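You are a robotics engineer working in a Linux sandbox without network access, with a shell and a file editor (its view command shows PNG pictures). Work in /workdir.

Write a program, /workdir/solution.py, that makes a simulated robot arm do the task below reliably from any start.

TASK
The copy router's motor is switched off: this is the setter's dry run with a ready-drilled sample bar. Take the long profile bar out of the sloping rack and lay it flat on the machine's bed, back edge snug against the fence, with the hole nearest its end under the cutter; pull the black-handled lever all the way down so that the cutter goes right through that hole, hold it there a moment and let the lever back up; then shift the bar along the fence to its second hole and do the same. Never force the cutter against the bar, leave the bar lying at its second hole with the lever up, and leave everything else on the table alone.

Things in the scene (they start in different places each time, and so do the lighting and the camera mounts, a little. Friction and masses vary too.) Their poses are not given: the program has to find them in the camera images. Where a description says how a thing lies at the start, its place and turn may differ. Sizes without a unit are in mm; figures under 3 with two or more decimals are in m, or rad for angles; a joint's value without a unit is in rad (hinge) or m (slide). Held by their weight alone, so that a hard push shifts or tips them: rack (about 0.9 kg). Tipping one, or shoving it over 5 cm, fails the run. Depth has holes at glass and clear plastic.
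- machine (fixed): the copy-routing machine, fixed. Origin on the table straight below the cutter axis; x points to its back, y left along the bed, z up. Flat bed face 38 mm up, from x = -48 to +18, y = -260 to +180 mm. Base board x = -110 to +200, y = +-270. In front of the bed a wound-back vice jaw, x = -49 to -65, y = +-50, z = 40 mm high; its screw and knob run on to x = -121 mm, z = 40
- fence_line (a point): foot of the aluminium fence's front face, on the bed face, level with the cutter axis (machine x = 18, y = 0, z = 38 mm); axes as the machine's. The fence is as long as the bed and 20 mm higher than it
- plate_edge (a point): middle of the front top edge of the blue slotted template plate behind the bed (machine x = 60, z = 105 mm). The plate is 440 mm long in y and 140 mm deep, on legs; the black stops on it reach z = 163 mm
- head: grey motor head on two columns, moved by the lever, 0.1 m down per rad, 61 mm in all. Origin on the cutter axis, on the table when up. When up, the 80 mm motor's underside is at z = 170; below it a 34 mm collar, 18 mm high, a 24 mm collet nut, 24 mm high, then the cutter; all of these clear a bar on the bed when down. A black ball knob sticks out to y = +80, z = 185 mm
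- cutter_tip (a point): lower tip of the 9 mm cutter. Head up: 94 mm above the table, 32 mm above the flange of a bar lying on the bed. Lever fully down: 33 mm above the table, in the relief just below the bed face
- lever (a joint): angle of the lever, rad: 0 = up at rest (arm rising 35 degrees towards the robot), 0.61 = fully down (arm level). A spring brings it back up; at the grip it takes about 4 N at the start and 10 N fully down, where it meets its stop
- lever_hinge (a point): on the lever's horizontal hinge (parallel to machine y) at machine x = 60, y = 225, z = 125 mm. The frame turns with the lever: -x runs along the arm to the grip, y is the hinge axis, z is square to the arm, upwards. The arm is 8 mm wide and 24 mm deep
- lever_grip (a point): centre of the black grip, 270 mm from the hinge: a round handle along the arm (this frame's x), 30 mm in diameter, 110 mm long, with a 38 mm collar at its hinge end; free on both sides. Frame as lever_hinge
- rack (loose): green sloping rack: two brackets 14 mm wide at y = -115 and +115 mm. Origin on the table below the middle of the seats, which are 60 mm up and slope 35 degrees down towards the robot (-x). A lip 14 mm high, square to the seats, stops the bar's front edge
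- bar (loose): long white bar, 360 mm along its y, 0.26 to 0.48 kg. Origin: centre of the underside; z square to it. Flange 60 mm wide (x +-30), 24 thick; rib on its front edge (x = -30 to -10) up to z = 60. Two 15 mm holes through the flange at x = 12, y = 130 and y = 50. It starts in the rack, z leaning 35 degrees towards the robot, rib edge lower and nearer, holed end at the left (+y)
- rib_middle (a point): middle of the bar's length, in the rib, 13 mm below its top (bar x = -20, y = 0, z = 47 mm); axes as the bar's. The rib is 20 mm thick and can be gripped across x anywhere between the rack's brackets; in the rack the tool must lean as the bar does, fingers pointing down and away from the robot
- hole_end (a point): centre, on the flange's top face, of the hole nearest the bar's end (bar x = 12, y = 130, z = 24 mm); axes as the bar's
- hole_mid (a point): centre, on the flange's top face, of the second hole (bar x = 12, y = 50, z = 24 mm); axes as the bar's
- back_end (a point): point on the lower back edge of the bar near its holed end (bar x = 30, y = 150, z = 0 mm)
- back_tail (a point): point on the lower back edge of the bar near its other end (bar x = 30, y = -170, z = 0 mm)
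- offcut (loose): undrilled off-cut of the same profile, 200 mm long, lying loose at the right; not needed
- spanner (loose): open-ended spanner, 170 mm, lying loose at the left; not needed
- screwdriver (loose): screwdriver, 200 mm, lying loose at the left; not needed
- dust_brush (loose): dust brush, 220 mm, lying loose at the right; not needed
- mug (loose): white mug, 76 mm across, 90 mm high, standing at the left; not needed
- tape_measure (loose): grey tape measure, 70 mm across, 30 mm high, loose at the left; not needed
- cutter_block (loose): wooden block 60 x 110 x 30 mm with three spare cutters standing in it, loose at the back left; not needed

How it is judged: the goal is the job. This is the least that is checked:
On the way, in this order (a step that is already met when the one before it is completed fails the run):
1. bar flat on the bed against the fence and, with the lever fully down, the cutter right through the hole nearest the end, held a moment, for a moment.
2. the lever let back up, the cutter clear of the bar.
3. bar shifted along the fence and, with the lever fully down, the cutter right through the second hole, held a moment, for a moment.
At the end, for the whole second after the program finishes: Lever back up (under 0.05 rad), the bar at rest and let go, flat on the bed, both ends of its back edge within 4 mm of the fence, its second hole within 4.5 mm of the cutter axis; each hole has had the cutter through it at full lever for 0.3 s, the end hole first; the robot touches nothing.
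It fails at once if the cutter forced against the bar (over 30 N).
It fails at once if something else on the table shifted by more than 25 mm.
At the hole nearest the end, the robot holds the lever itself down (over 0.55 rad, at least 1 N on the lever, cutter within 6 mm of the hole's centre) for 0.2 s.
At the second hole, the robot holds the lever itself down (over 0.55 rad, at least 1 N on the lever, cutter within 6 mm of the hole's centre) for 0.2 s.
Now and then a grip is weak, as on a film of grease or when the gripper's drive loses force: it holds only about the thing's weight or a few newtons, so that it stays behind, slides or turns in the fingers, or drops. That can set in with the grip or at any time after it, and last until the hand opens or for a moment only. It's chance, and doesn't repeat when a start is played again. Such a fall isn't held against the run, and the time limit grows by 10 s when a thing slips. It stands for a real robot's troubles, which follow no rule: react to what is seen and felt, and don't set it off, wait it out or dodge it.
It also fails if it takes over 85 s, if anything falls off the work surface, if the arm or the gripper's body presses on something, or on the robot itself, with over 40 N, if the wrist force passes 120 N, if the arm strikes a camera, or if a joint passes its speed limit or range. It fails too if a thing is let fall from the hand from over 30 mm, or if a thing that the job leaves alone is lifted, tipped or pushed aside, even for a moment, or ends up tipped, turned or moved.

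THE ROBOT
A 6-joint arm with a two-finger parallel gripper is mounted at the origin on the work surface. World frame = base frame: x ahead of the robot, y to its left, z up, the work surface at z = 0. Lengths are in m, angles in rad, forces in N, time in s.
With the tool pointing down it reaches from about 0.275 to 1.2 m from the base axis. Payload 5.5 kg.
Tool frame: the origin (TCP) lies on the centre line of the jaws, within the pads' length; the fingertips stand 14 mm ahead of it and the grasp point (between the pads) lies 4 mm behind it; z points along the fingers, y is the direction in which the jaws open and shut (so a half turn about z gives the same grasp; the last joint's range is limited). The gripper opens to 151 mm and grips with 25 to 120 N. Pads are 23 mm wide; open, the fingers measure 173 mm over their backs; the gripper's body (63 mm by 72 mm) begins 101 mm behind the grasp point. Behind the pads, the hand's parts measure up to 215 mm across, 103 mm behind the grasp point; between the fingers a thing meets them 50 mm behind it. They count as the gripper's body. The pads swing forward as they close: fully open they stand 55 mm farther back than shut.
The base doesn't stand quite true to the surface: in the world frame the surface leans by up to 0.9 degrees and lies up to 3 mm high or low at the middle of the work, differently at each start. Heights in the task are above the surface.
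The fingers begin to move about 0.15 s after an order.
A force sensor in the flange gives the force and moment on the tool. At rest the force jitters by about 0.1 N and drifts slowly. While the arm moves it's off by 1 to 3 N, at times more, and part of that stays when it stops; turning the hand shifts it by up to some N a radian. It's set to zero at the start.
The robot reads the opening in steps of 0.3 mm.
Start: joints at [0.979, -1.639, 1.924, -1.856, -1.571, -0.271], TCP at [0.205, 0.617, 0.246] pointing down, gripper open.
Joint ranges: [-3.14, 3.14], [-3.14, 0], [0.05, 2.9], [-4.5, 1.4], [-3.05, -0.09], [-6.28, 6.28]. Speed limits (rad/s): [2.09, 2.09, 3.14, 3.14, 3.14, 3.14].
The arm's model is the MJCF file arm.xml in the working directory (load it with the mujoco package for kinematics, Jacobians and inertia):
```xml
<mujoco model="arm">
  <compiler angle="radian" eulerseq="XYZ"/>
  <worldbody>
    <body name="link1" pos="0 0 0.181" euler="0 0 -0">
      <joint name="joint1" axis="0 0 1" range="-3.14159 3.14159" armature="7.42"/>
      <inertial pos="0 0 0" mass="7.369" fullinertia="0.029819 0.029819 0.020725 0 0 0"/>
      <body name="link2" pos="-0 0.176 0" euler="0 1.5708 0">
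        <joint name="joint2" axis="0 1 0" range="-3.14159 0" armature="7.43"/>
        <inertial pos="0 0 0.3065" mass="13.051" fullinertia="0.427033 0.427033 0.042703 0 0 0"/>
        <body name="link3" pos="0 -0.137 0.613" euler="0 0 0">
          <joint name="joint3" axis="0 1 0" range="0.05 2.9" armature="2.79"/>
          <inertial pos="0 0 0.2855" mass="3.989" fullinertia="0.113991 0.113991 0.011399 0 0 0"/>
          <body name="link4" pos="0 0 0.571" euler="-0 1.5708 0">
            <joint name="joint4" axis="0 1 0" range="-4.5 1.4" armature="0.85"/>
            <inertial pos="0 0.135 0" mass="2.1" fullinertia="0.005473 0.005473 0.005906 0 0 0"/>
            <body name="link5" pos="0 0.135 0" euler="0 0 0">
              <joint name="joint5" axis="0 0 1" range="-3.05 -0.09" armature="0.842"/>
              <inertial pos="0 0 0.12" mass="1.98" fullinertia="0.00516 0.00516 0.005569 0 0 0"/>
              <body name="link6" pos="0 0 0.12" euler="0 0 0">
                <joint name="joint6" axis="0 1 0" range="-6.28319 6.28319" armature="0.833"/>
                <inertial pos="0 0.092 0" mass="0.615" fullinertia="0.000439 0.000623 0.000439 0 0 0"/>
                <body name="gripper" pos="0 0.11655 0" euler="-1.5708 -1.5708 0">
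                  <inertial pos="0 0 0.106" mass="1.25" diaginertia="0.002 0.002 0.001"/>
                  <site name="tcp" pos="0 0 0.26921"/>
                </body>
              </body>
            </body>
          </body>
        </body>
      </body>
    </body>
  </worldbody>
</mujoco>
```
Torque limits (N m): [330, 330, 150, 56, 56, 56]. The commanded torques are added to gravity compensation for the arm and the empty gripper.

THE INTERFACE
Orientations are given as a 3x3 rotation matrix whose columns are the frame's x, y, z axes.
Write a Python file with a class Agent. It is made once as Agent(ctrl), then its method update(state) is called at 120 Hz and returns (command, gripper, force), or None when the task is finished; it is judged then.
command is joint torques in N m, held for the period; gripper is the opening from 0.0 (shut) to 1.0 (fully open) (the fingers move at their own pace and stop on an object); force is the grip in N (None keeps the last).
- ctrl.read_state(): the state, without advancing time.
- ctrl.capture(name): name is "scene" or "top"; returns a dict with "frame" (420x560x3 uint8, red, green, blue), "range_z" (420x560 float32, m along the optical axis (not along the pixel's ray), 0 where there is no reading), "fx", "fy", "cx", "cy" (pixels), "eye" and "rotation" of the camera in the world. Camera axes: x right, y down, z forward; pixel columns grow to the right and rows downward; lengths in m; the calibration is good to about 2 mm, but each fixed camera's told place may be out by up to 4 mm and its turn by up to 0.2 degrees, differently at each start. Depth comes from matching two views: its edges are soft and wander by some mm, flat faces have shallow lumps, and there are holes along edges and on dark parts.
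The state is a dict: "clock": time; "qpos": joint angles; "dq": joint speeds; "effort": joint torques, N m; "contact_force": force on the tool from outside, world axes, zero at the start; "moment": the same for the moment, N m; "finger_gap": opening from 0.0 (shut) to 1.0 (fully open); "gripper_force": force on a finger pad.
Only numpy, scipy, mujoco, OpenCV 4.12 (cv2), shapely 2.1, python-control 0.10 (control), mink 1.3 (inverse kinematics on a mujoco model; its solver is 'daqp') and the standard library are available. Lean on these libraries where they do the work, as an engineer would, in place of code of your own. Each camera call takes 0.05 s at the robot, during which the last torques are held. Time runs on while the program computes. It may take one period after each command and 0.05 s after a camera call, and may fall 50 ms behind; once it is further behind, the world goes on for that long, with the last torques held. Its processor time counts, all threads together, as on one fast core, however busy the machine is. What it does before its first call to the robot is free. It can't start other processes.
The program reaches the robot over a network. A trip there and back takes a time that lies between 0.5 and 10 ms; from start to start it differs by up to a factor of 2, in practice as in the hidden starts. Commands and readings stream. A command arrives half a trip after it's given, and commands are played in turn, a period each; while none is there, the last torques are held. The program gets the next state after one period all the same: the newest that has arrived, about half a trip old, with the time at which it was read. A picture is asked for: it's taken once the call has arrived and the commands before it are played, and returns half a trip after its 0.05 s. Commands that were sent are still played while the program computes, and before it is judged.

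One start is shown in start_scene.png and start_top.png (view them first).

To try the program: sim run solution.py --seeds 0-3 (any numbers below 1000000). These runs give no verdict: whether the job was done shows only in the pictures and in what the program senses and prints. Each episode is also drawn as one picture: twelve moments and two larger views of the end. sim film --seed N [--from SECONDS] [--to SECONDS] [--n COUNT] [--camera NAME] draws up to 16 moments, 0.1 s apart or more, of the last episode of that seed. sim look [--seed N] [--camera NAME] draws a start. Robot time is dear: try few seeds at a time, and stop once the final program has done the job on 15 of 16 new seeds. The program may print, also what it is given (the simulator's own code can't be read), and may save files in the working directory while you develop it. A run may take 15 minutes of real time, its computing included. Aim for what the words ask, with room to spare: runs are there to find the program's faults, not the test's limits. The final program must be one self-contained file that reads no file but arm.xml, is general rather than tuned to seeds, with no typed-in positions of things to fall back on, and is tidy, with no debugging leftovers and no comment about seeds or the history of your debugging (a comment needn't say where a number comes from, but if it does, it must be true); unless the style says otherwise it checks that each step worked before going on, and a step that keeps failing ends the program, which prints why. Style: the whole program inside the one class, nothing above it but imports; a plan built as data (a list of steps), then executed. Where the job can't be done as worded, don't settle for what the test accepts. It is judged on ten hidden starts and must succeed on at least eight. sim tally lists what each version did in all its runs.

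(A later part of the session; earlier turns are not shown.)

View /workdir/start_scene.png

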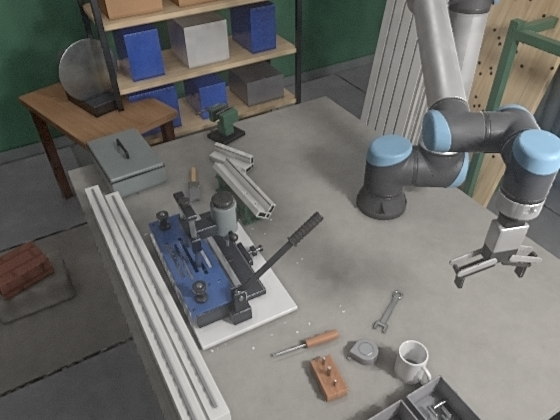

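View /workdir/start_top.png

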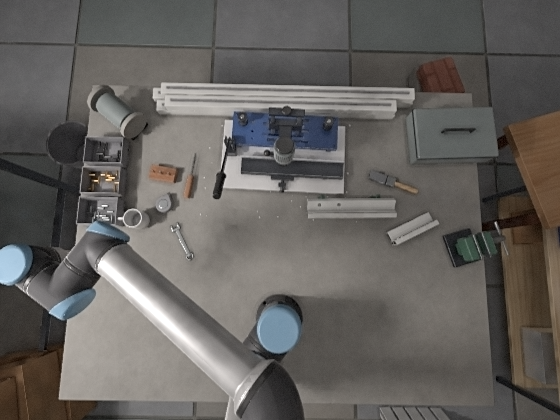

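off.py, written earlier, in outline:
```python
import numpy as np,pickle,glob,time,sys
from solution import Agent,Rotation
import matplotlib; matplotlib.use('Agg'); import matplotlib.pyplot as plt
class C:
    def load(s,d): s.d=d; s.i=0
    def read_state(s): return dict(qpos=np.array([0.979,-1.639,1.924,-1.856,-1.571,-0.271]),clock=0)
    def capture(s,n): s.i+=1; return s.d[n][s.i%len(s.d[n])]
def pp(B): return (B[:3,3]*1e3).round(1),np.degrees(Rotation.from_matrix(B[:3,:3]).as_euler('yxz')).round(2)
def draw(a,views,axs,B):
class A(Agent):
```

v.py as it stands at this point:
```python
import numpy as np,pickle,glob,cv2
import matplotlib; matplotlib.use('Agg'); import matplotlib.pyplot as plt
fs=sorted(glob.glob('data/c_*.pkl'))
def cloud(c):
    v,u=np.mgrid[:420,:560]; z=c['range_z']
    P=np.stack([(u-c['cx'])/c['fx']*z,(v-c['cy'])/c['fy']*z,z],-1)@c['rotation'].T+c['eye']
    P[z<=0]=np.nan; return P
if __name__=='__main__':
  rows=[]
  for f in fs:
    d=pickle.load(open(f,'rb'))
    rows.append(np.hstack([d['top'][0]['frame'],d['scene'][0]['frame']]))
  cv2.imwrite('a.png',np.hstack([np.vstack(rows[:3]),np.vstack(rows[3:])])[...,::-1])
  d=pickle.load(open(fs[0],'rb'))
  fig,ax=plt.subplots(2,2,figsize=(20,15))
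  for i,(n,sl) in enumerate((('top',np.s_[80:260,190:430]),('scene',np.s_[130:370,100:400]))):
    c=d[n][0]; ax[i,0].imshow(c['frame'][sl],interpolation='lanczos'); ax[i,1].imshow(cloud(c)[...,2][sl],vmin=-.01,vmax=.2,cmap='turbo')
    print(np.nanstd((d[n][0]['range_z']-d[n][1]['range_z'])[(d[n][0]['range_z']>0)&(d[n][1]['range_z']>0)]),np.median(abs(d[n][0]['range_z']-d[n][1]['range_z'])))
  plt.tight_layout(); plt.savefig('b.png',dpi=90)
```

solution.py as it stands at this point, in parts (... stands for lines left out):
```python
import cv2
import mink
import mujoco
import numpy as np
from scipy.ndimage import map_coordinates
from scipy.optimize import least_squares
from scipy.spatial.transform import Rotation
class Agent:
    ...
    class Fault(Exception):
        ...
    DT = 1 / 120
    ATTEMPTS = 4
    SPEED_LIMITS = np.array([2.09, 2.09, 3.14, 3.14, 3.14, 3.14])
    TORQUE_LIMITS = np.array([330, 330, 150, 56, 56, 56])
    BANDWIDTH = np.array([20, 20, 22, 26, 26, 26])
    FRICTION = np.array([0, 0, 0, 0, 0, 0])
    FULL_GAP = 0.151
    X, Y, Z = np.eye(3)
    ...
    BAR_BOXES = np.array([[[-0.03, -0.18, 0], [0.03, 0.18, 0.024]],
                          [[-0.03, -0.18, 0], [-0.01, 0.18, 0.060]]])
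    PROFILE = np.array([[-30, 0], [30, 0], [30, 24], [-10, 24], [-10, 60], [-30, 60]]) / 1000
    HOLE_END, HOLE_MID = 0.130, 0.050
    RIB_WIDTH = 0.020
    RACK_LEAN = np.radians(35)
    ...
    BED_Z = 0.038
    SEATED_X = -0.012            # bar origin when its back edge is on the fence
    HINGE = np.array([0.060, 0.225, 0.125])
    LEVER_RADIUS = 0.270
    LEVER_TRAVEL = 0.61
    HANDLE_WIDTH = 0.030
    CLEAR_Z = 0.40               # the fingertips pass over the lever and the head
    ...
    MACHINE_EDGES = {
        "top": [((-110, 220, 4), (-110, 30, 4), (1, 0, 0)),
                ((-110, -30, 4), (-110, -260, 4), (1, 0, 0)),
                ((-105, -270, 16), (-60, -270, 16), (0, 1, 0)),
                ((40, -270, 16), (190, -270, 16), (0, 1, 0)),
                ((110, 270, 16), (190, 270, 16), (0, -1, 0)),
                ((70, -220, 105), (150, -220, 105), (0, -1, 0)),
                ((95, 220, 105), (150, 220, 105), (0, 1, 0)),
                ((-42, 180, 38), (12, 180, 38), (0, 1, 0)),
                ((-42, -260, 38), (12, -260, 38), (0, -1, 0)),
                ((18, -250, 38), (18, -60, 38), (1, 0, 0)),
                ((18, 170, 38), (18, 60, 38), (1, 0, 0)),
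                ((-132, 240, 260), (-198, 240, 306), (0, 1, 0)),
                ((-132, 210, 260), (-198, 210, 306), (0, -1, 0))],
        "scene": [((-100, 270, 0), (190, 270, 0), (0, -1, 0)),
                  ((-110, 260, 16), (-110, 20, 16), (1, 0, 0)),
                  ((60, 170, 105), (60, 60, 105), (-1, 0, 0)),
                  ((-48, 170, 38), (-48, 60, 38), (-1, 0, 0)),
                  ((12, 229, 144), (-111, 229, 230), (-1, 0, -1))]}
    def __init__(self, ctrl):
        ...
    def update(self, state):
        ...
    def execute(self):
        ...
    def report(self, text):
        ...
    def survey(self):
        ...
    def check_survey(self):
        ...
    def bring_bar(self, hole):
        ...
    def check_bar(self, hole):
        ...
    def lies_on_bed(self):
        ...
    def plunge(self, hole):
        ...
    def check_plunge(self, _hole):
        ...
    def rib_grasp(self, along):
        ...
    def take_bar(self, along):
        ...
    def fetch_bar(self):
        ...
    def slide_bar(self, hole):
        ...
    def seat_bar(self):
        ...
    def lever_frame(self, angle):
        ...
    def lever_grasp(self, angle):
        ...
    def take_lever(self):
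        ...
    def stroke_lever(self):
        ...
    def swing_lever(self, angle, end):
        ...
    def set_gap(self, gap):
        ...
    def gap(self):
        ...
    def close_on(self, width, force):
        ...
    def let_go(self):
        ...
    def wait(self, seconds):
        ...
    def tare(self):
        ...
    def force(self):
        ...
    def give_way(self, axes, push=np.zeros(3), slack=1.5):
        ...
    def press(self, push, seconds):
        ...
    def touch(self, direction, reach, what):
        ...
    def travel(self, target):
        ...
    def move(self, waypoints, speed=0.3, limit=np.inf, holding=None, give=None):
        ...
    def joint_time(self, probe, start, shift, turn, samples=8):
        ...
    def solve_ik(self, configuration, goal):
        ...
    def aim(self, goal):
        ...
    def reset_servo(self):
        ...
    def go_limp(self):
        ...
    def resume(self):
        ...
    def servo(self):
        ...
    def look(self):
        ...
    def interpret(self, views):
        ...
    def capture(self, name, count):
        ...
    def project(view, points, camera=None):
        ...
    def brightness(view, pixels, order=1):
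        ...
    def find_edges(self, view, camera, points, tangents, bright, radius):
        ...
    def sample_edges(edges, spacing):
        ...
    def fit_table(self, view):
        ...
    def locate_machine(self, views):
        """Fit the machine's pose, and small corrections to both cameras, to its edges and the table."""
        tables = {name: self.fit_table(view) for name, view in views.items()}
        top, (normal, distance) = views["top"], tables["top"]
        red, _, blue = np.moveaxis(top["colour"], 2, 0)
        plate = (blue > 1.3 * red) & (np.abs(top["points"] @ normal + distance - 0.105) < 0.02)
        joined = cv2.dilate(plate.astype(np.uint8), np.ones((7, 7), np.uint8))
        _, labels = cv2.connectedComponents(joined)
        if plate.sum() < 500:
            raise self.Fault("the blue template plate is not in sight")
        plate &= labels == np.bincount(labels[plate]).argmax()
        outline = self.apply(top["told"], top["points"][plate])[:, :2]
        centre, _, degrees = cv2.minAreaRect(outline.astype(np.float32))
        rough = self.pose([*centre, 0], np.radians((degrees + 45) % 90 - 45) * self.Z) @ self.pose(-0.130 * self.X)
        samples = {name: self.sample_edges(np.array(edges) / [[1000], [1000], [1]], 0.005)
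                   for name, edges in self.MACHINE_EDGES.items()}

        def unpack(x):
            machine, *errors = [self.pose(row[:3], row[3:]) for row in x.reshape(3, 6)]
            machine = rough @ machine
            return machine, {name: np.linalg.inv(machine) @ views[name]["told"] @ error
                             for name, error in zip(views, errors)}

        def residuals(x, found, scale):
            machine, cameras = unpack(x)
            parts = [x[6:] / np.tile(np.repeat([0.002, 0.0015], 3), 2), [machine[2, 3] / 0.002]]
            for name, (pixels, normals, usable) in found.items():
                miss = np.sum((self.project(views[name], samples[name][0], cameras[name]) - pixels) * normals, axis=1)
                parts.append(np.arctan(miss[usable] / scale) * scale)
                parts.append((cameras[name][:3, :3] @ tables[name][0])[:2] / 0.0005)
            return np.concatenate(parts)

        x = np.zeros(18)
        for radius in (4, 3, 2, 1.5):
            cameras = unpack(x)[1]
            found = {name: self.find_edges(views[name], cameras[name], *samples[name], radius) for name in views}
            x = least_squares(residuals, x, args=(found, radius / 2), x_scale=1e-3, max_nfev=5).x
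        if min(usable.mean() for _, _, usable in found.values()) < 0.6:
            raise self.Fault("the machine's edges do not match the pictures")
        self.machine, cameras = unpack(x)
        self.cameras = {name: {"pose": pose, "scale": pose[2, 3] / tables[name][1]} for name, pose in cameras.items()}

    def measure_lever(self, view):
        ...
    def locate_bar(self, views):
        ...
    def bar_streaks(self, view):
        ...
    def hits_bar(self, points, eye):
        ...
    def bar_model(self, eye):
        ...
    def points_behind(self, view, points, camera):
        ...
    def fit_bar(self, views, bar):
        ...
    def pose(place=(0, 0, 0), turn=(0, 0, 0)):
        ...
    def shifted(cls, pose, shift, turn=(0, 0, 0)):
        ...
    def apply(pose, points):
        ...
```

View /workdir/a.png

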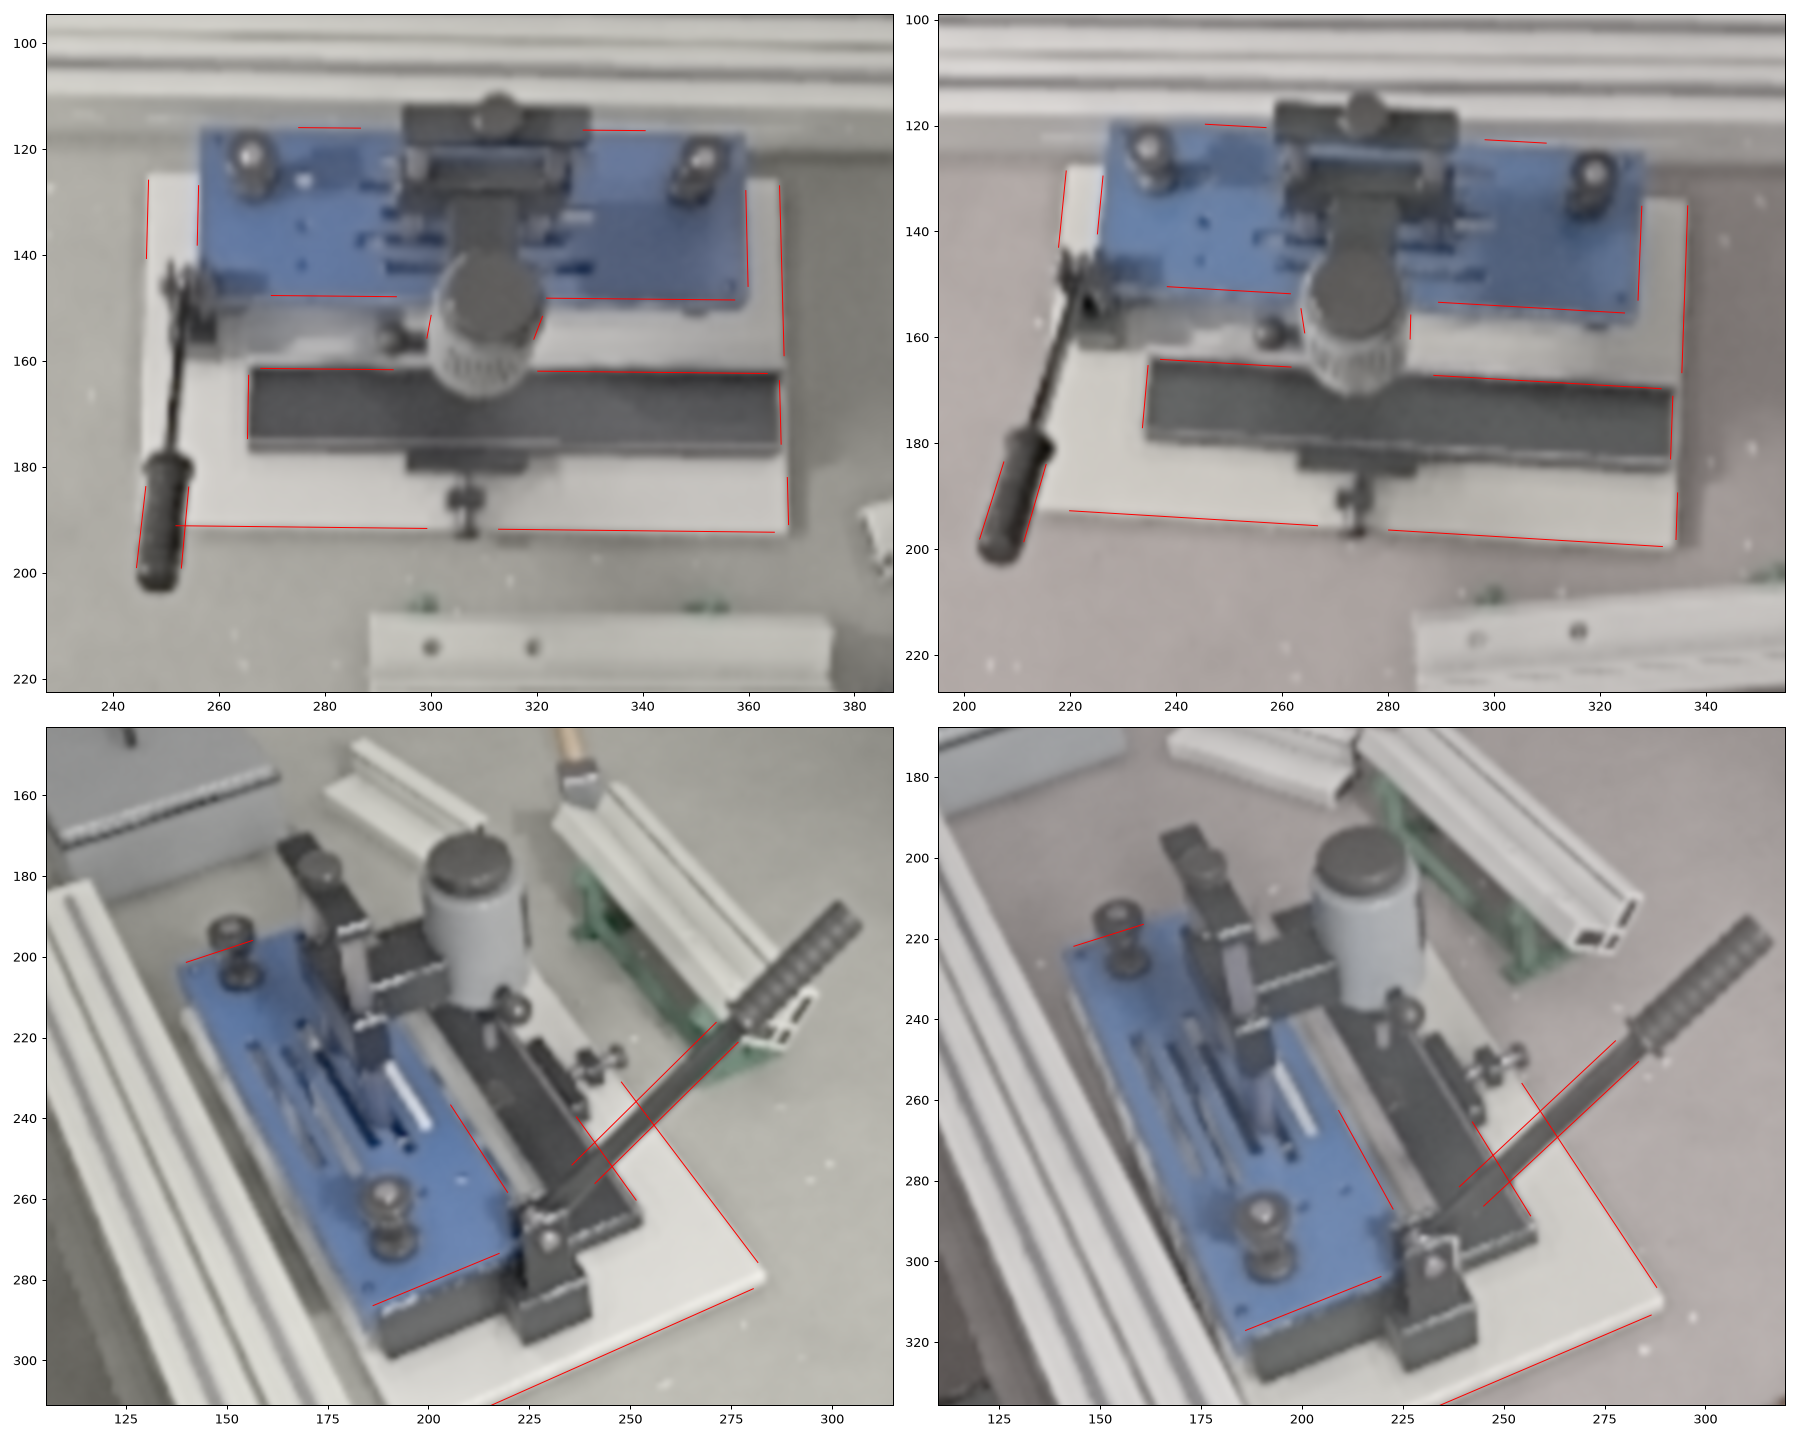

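```bash
cd /workdir; sed -i 's/x_scale=1e-3, max_nfev=5).x/x_scale=0.01, ftol=1e-3).x/' solution.py; OMP_NUM_THREADS=1 python off.py
```

View /workdir/a.png

```text
Traceback (most recent call last):
  File "/workdir/off.py", line 24, in <module>
    views={n:a.capture(n,3) for n in a.MACHINE_EDGES}; a.locate_machine(views); t1=time.time(); a.interpret(views)
                                                       ~~~~~~~~~~~~~~~~^^^^^^^
  File "/workdir/solution.py", line 581, in locate_machine
    raise self.Fault("the machine's edges do not match the pictures")
solution.Agent.Fault: the machine's edges do not match the pictures
```

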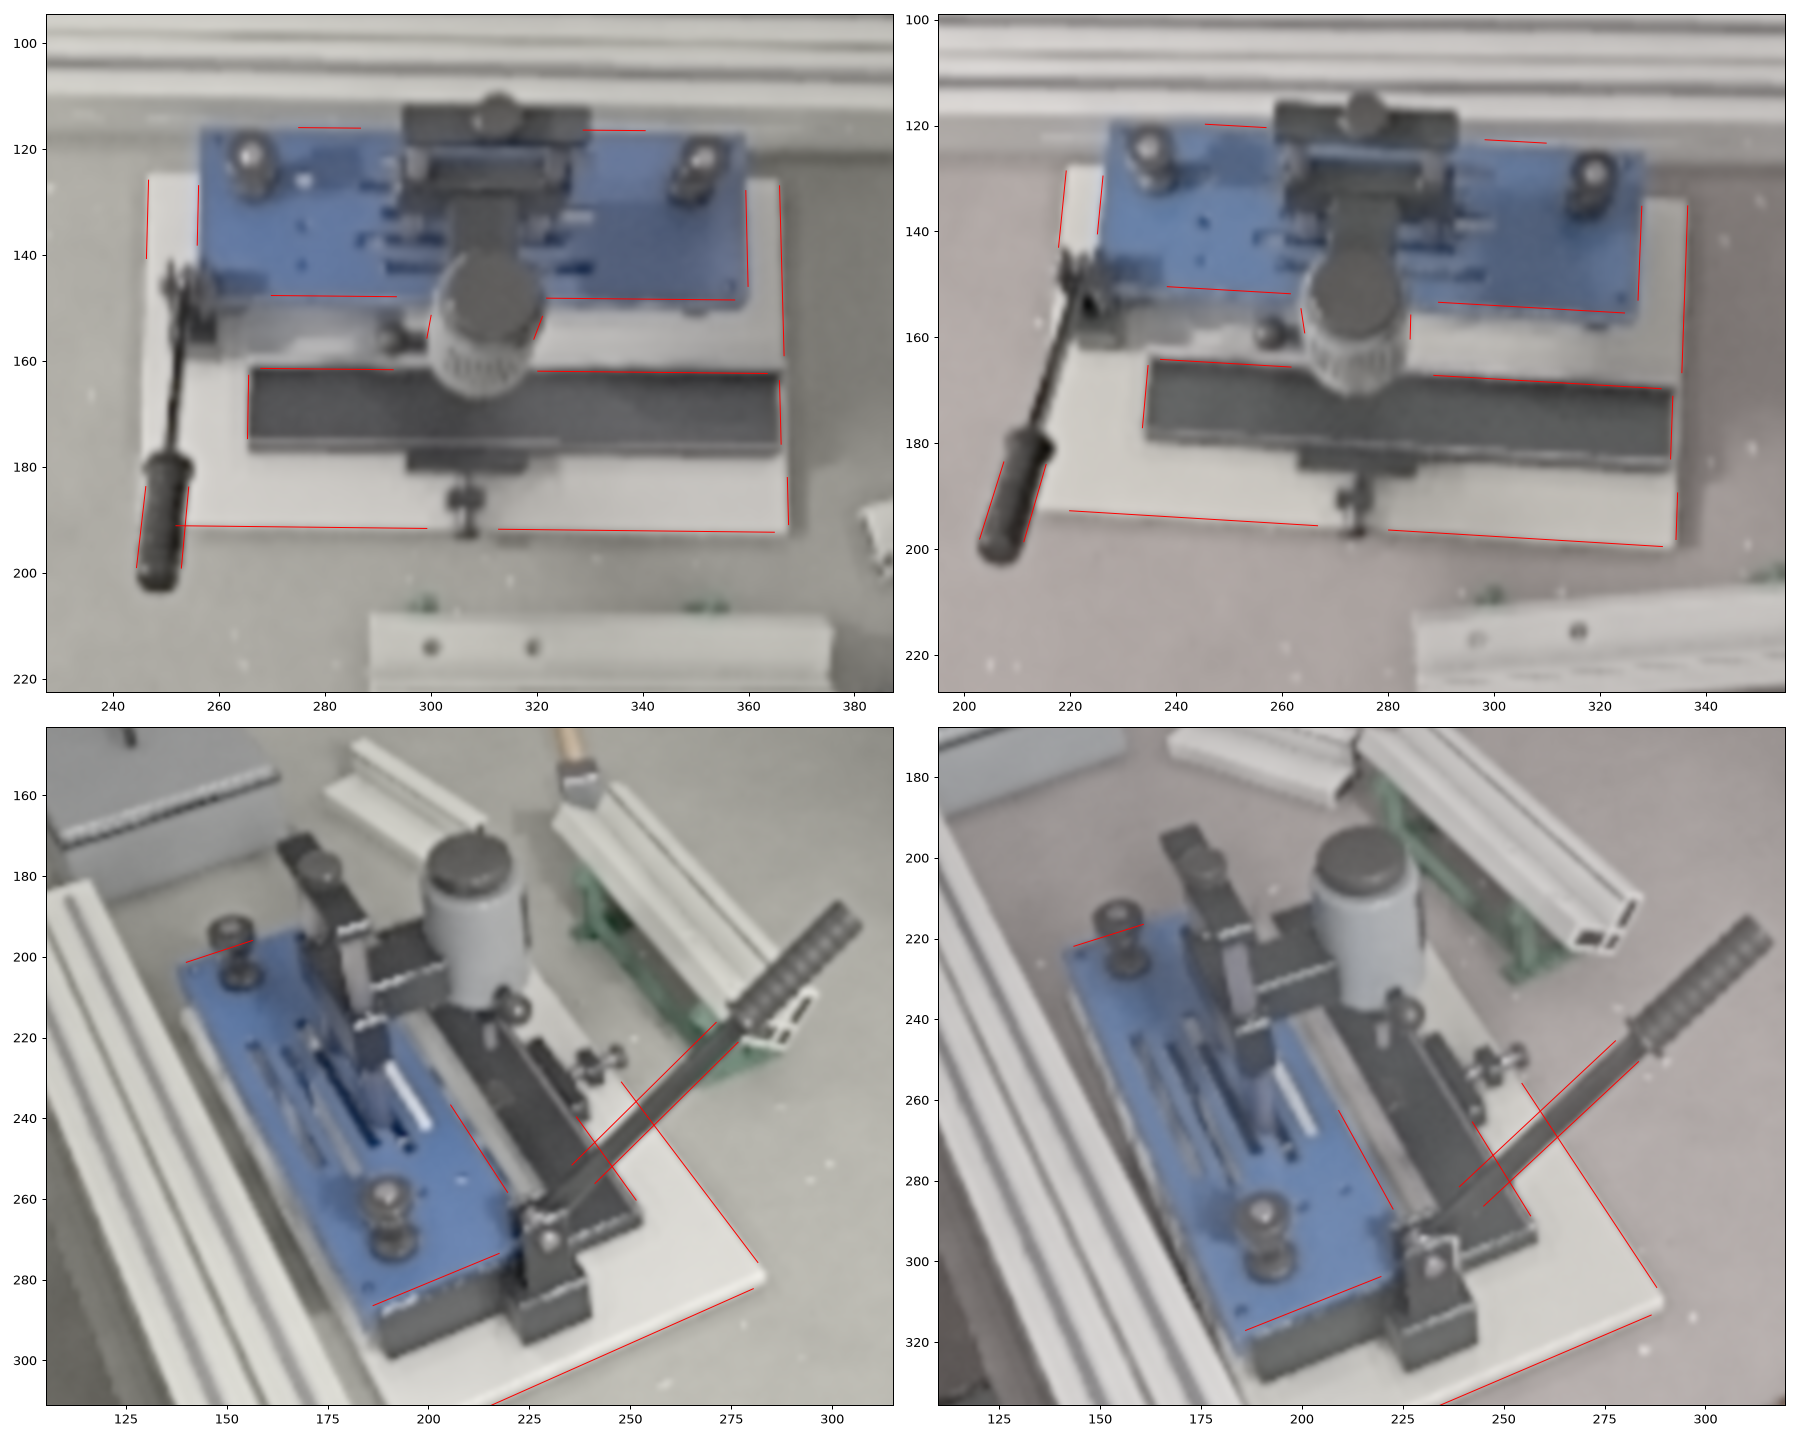

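```bash
cd /workdir; sed 's/^            x = least_squares(residuals.*/&; print(rough[:3,3],centre,_,degrees,(x*1e3).round(1),[f[2].mean() for f in found.values()],tables)/' solution.py > /tmp/solution.py; cp off.py /tmp/; python /tmp/off.py 2>&1 | head -30
```

```text
[0.63859003 0.0279826  0.        ] (0.7685208320617676, 0.032223694026470184) (0.1487675905227661, 0.19123150408267975) 1.8695390224456787 [  3.4   4.7  -1.3   1.8 -15.5 -17.1  -1.6   1.    0.    0.1  -0.3  -0.4  -1.7  -1.6  -0.3   1.   -0.6  -0.6] [np.float64(0.425), np.float64(0.31666666666666665)] {'top': (array([-0.00832587, -0.14829252, -0.98890849]), np.float64(1.4967527857593352)), 'scene': (array([-0.00406407, -0.75843568, -0.65173523]), np.float64(1.1956854172739928))}
[0.63859003 0.0279826  0.        ] (0.7685208320617676, 0.032223694026470184) (0.1487675905227661, 0.19123150408267975) 1.8695390224456787 [  3.8   7.1  -1.3   1.8 -15.4 -17.5  -2.1   1.    0.2   0.   -0.3  -0.5  -1.9  -2.   -0.    1.   -0.6  -0.7] [np.float64(0.4), np.float64(0.26666666666666666)] {'top': (array([-0.00832587, -0.14829252, -0.98890849]), np.float64(1.4967527857593352)), 'scene': (array([-0.00406407, -0.75843568, -0.65173523]), np.float64(1.1956854172739928))}
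[0.63859003 0.0279826  0.        ] (0.7685208320617676, 0.032223694026470184) (0.1487675905227661, 0.19123150408267975) 1.8695390224456787 [  4.1   9.2  -0.5   1.9 -15.4 -18.5  -1.5   0.8   0.5   0.1  -0.3  -0.3  -1.4  -1.5  -0.    0.9  -0.5  -0.6] [np.float64(0.3678571428571429), np.float64(0.24444444444444444)] {'top': (array([-0.00832587, -0.14829252, -0.98890849]), np.float64(1.4967527857593352)), 'scene': (array([-0.00406407, -0.75843568, -0.65173523]), np.float64(1.1956854172739928))}
[0.63859003 0.0279826  0.        ] (0.7685208320617676, 0.032223694026470184) (0.1487675905227661, 0.19123150408267975) 1.8695390224456787 [  4.3  11.2  -0.1   2.  -15.5 -19.5  -0.9   0.7   0.4   0.1  -0.3  -0.2  -1.   -0.8  -0.1   0.7  -0.3  -0.5] [np.float64(0.35714285714285715), np.float64(0.2222222222222222)] {'top': (array([-0.00832587, -0.14829252, -0.98890849]), np.float64(1.4967527857593352)), 'scene': (array([-0.00406407, -0.75843568, -0.65173523]), np.float64(1.1956854172739928))}
Traceback (most recent call last):
  File "/tmp/off.py", line 24, in <module>
    views={n:a.capture(n,3) for n in a.MACHINE_EDGES}; a.locate_machine(views); t1=time.time(); a.interpret(views)
                                                       ~~~~~~~~~~~~~~~~^^^^^^^
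  File "/tmp/solution.py", line 581, in locate_machine
    raise self.Fault("the machine's edges do not match the pictures")
solution.Agent.Fault: the machine's edges do not match the pictures
```

```bash
cd /workdir; python - <<'E'
s=open('solution.py').read()
a=s.index("        joined = cv2.dilate(plate"); b=s.index("        outline = self.apply(top")
s=s[:a]+'''        _, labels = cv2.connectedComponents(plate.astype(np.uint8))
        plate &= np.bincount(labels.ravel())[labels] > 150
        if plate.sum() < 500:
            raise self.Fault("the blue template plate is not in sight")
'''+s[b:]
open('solution.py','w').write(s)
E
rm a.png; OMP_NUM_THREADS=1 python off.py
```

View /workdir/a.png

```text
[644.4 -90.7  -0.5] [-0.9   0.13  0.6 ] [np.float64(1.0027), np.float64(1.0017)] 0.02 [0.37, 0.91] 0.08 0.04
   bar [-215.9 -101.9   57.2] [-36.85  -0.3    0.22]
[627.  -27.6  -0.9] [-0.19  0.7  -2.8 ] [np.float64(1.0046), np.float64(0.9991)] 0.025 [0.43, 0.9] 0.07 0.03
   bar [-168.1 -166.9   56. ] [-35.76  -0.35  -2.47]
[647.   60.7  -2.3] [ 0.1   0.67 -1.63] [np.float64(0.9963), np.float64(1.006)] 0.047 [0.42, 0.88] 0.06 0.03
   bar [-181.9 -255.8   55.4] [-37.55  -0.27  10.03]
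[648.5  38.   -1.1] [ 0.55 -0.16 -2.92] [np.float64(1.0003), np.float64(1.0041)] 0.015 [0.42, 0.93] 0.08 0.04
   bar [-188.8 -235.9   56.2] [-35.71  -0.33   8.26]
[638.2   2.    1.2] [ 0.11  0.54 -3.31] [np.float64(1.0059), np.float64(1.0031)] 0.02 [0.42, 0.91] 0.06 0.04
   bar [-175.5 -136.7   57.3] [-35.02  -0.29   5.9 ]
[641.4  79.1  -1.2] [0.69 0.13 3.16] [np.float64(1.0022), np.float64(0.9949)] 0.1 [0.47, 0.84] 0.08 0.04
   bar [-207.9 -209.8   56.7] [-35.65   0.26  -6.72]
```

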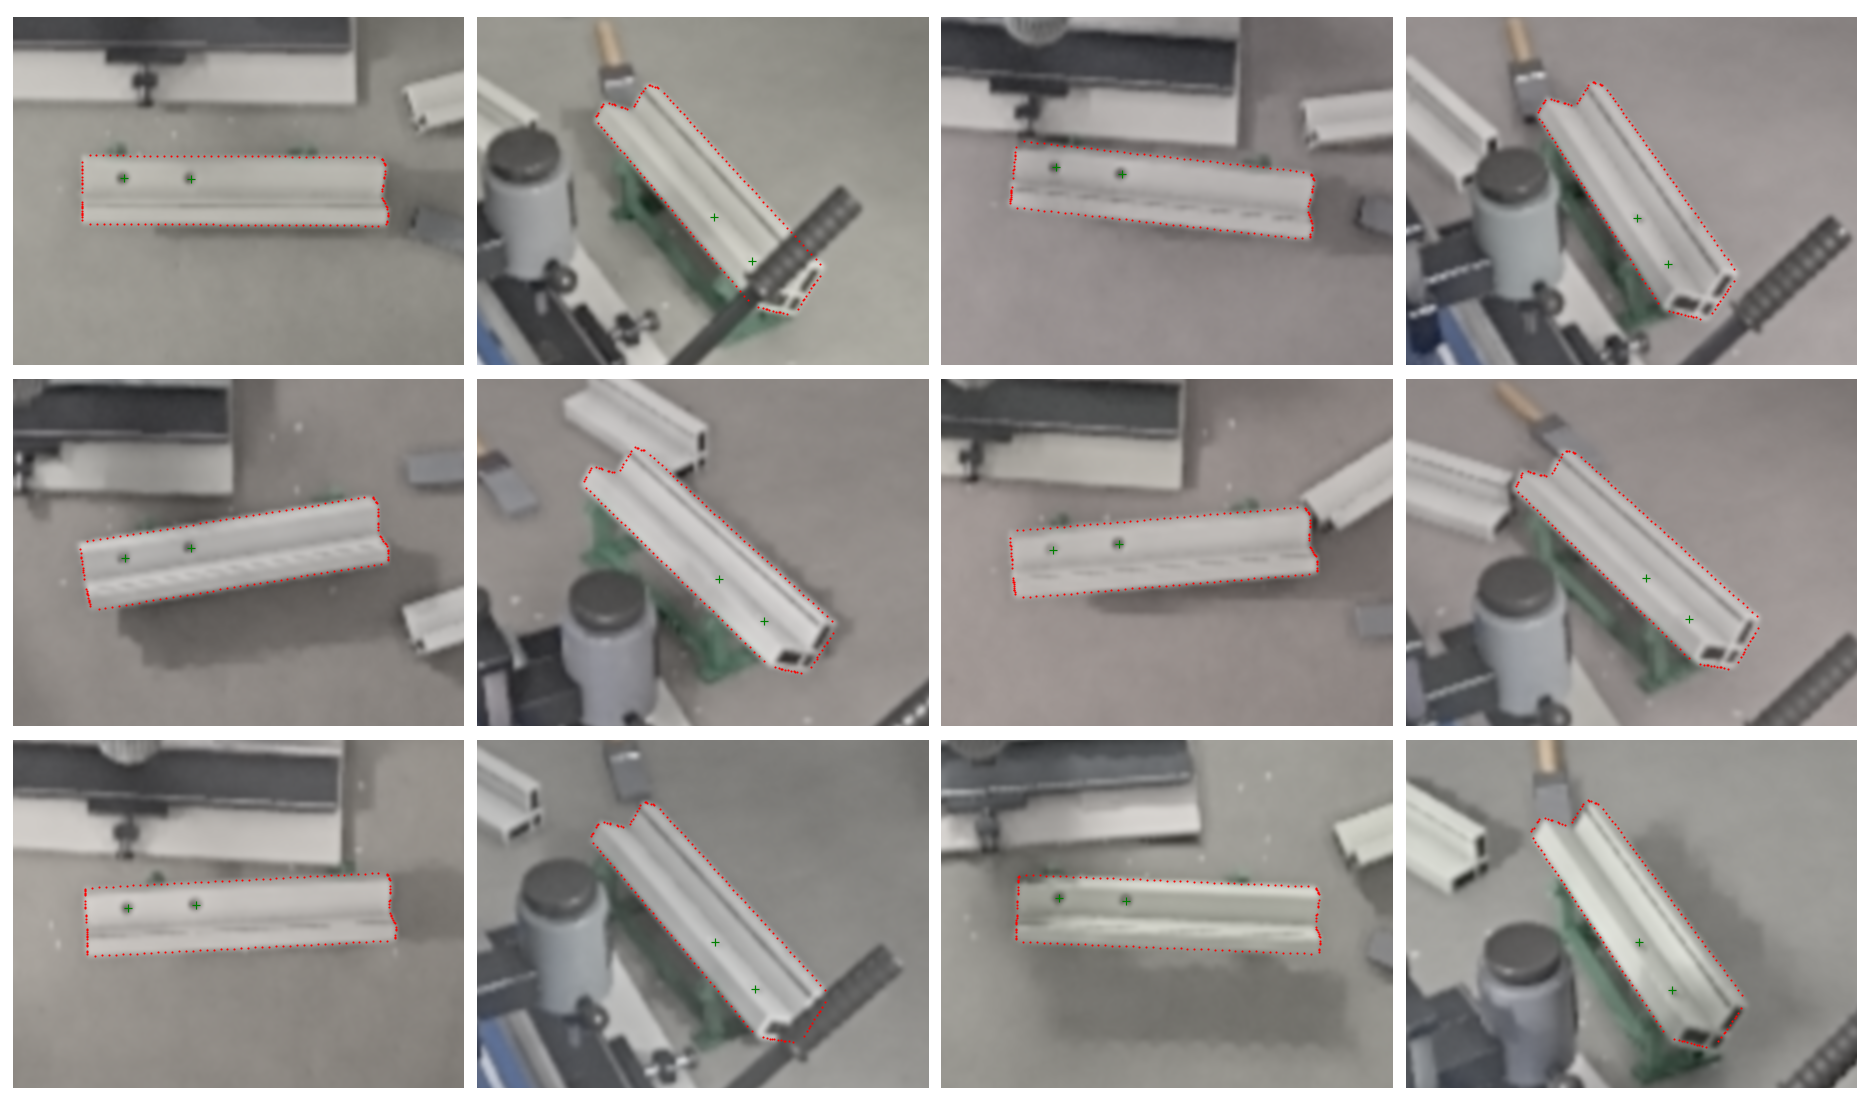

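```bash
cd /workdir; cat > off2.py <<'E'
from off import *
fs=sorted(glob.glob('data/c_*.pkl')); fig,ax=plt.subplots(2,3,figsize=(22,14))
for i,f in enumerate(fs):
    c=C(); c.load(pickle.load(open(f,'rb'))); a=A(c); a.sc=[]
    views={n:a.capture(n,3) for n in a.MACHINE_EDGES}; a.locate_machine(views); a.interpret(views)
    for n,v in views.items():
        o=[]
        for e in a.MACHINE_EDGES[n]:
            s=a.sample_edges(np.array([e])/[[1000],[1000],[1]],.005); px,nn,ok=a.find_edges(v,v['pose'],*s,2)
            o.append(np.median(np.sum((px-a.project(v,s[0]))*nn,1)[ok]))
        print(n,np.round(o,1))
    v=views['scene']; x=ax.flat[i]; x.imshow((v['colour']/255)**.8,interpolation='bicubic')
    for e in a.MACHINE_EDGES['scene']: x.plot(*a.project(v,np.array(e[:2])/1e3).T,'r',lw=.7)
    x.plot(*a.project(v,a.apply(a.lever_frame(0),[[0,0,0],[-.215,0,0],[-.325,0,0]])).T,'g.-',lw=.7)
    u=a.project(v,np.array([-.03,.2,.12])); x.axis([u[0]-70,u[0]+70,u[1]+65,u[1]-65])
plt.tight_layout(); plt.savefig('a.png',dpi=85)
E
python off2.py
```

View /workdir/a.png

```text
top [-0.1 -0.3  0.1  0.1  0.   0.  -0.4  0.  -0.5  0.5  0.2 -0.2 -0.1]
scene [0.1 0.1 0.  0.1 0.2]
top [-0.1 -0.2  0.3  0.2  0.1  0.2 -0.2 -0.2 -0.2  0.4  0.1 -0.2 -0.1]
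scene [0.2 0.2 0.2 0.3 0.4]
top [-0.1 -0.5  0.2  0.1  0.1 -0.2 -0.3 -0.2  0.   0.3  0.3  0.   0.2]
scene [0.1 0.2 0.1 0.2 0.3]
top [-0.1 -0.2  0.3  0.2  0.2  0.  -0.2 -0.2 -0.2  0.2  0.2 -0.   0. ]
scene [0.1 0.1 0.1 0.1 0.1]
top [-0.1 -0.2  0.2  0.2  0.1  0.  -0.2 -0.1 -0.2  0.3  0.4 -0.1 -0.1]
scene [0.1 0.  nan 0.2 0.2]
top [-0.2 -0.1  0.3  0.3  0.3 -0.  -0.1  0.4  0.3  0.3  0.4 -0.1  0.3]
scene [0.  0.2 1.7 0.7 nan]
numpy/_core/fromnumeric.py:3860: RuntimeWarning: Mean of empty slice.
  return _methods._mean(a, axis=axis, dtype=dtype,
numpy/_core/_methods.py:144: RuntimeWarning: invalid value encountered in scalar divide
  ret = ret.dtype.type(ret / rcount)
```

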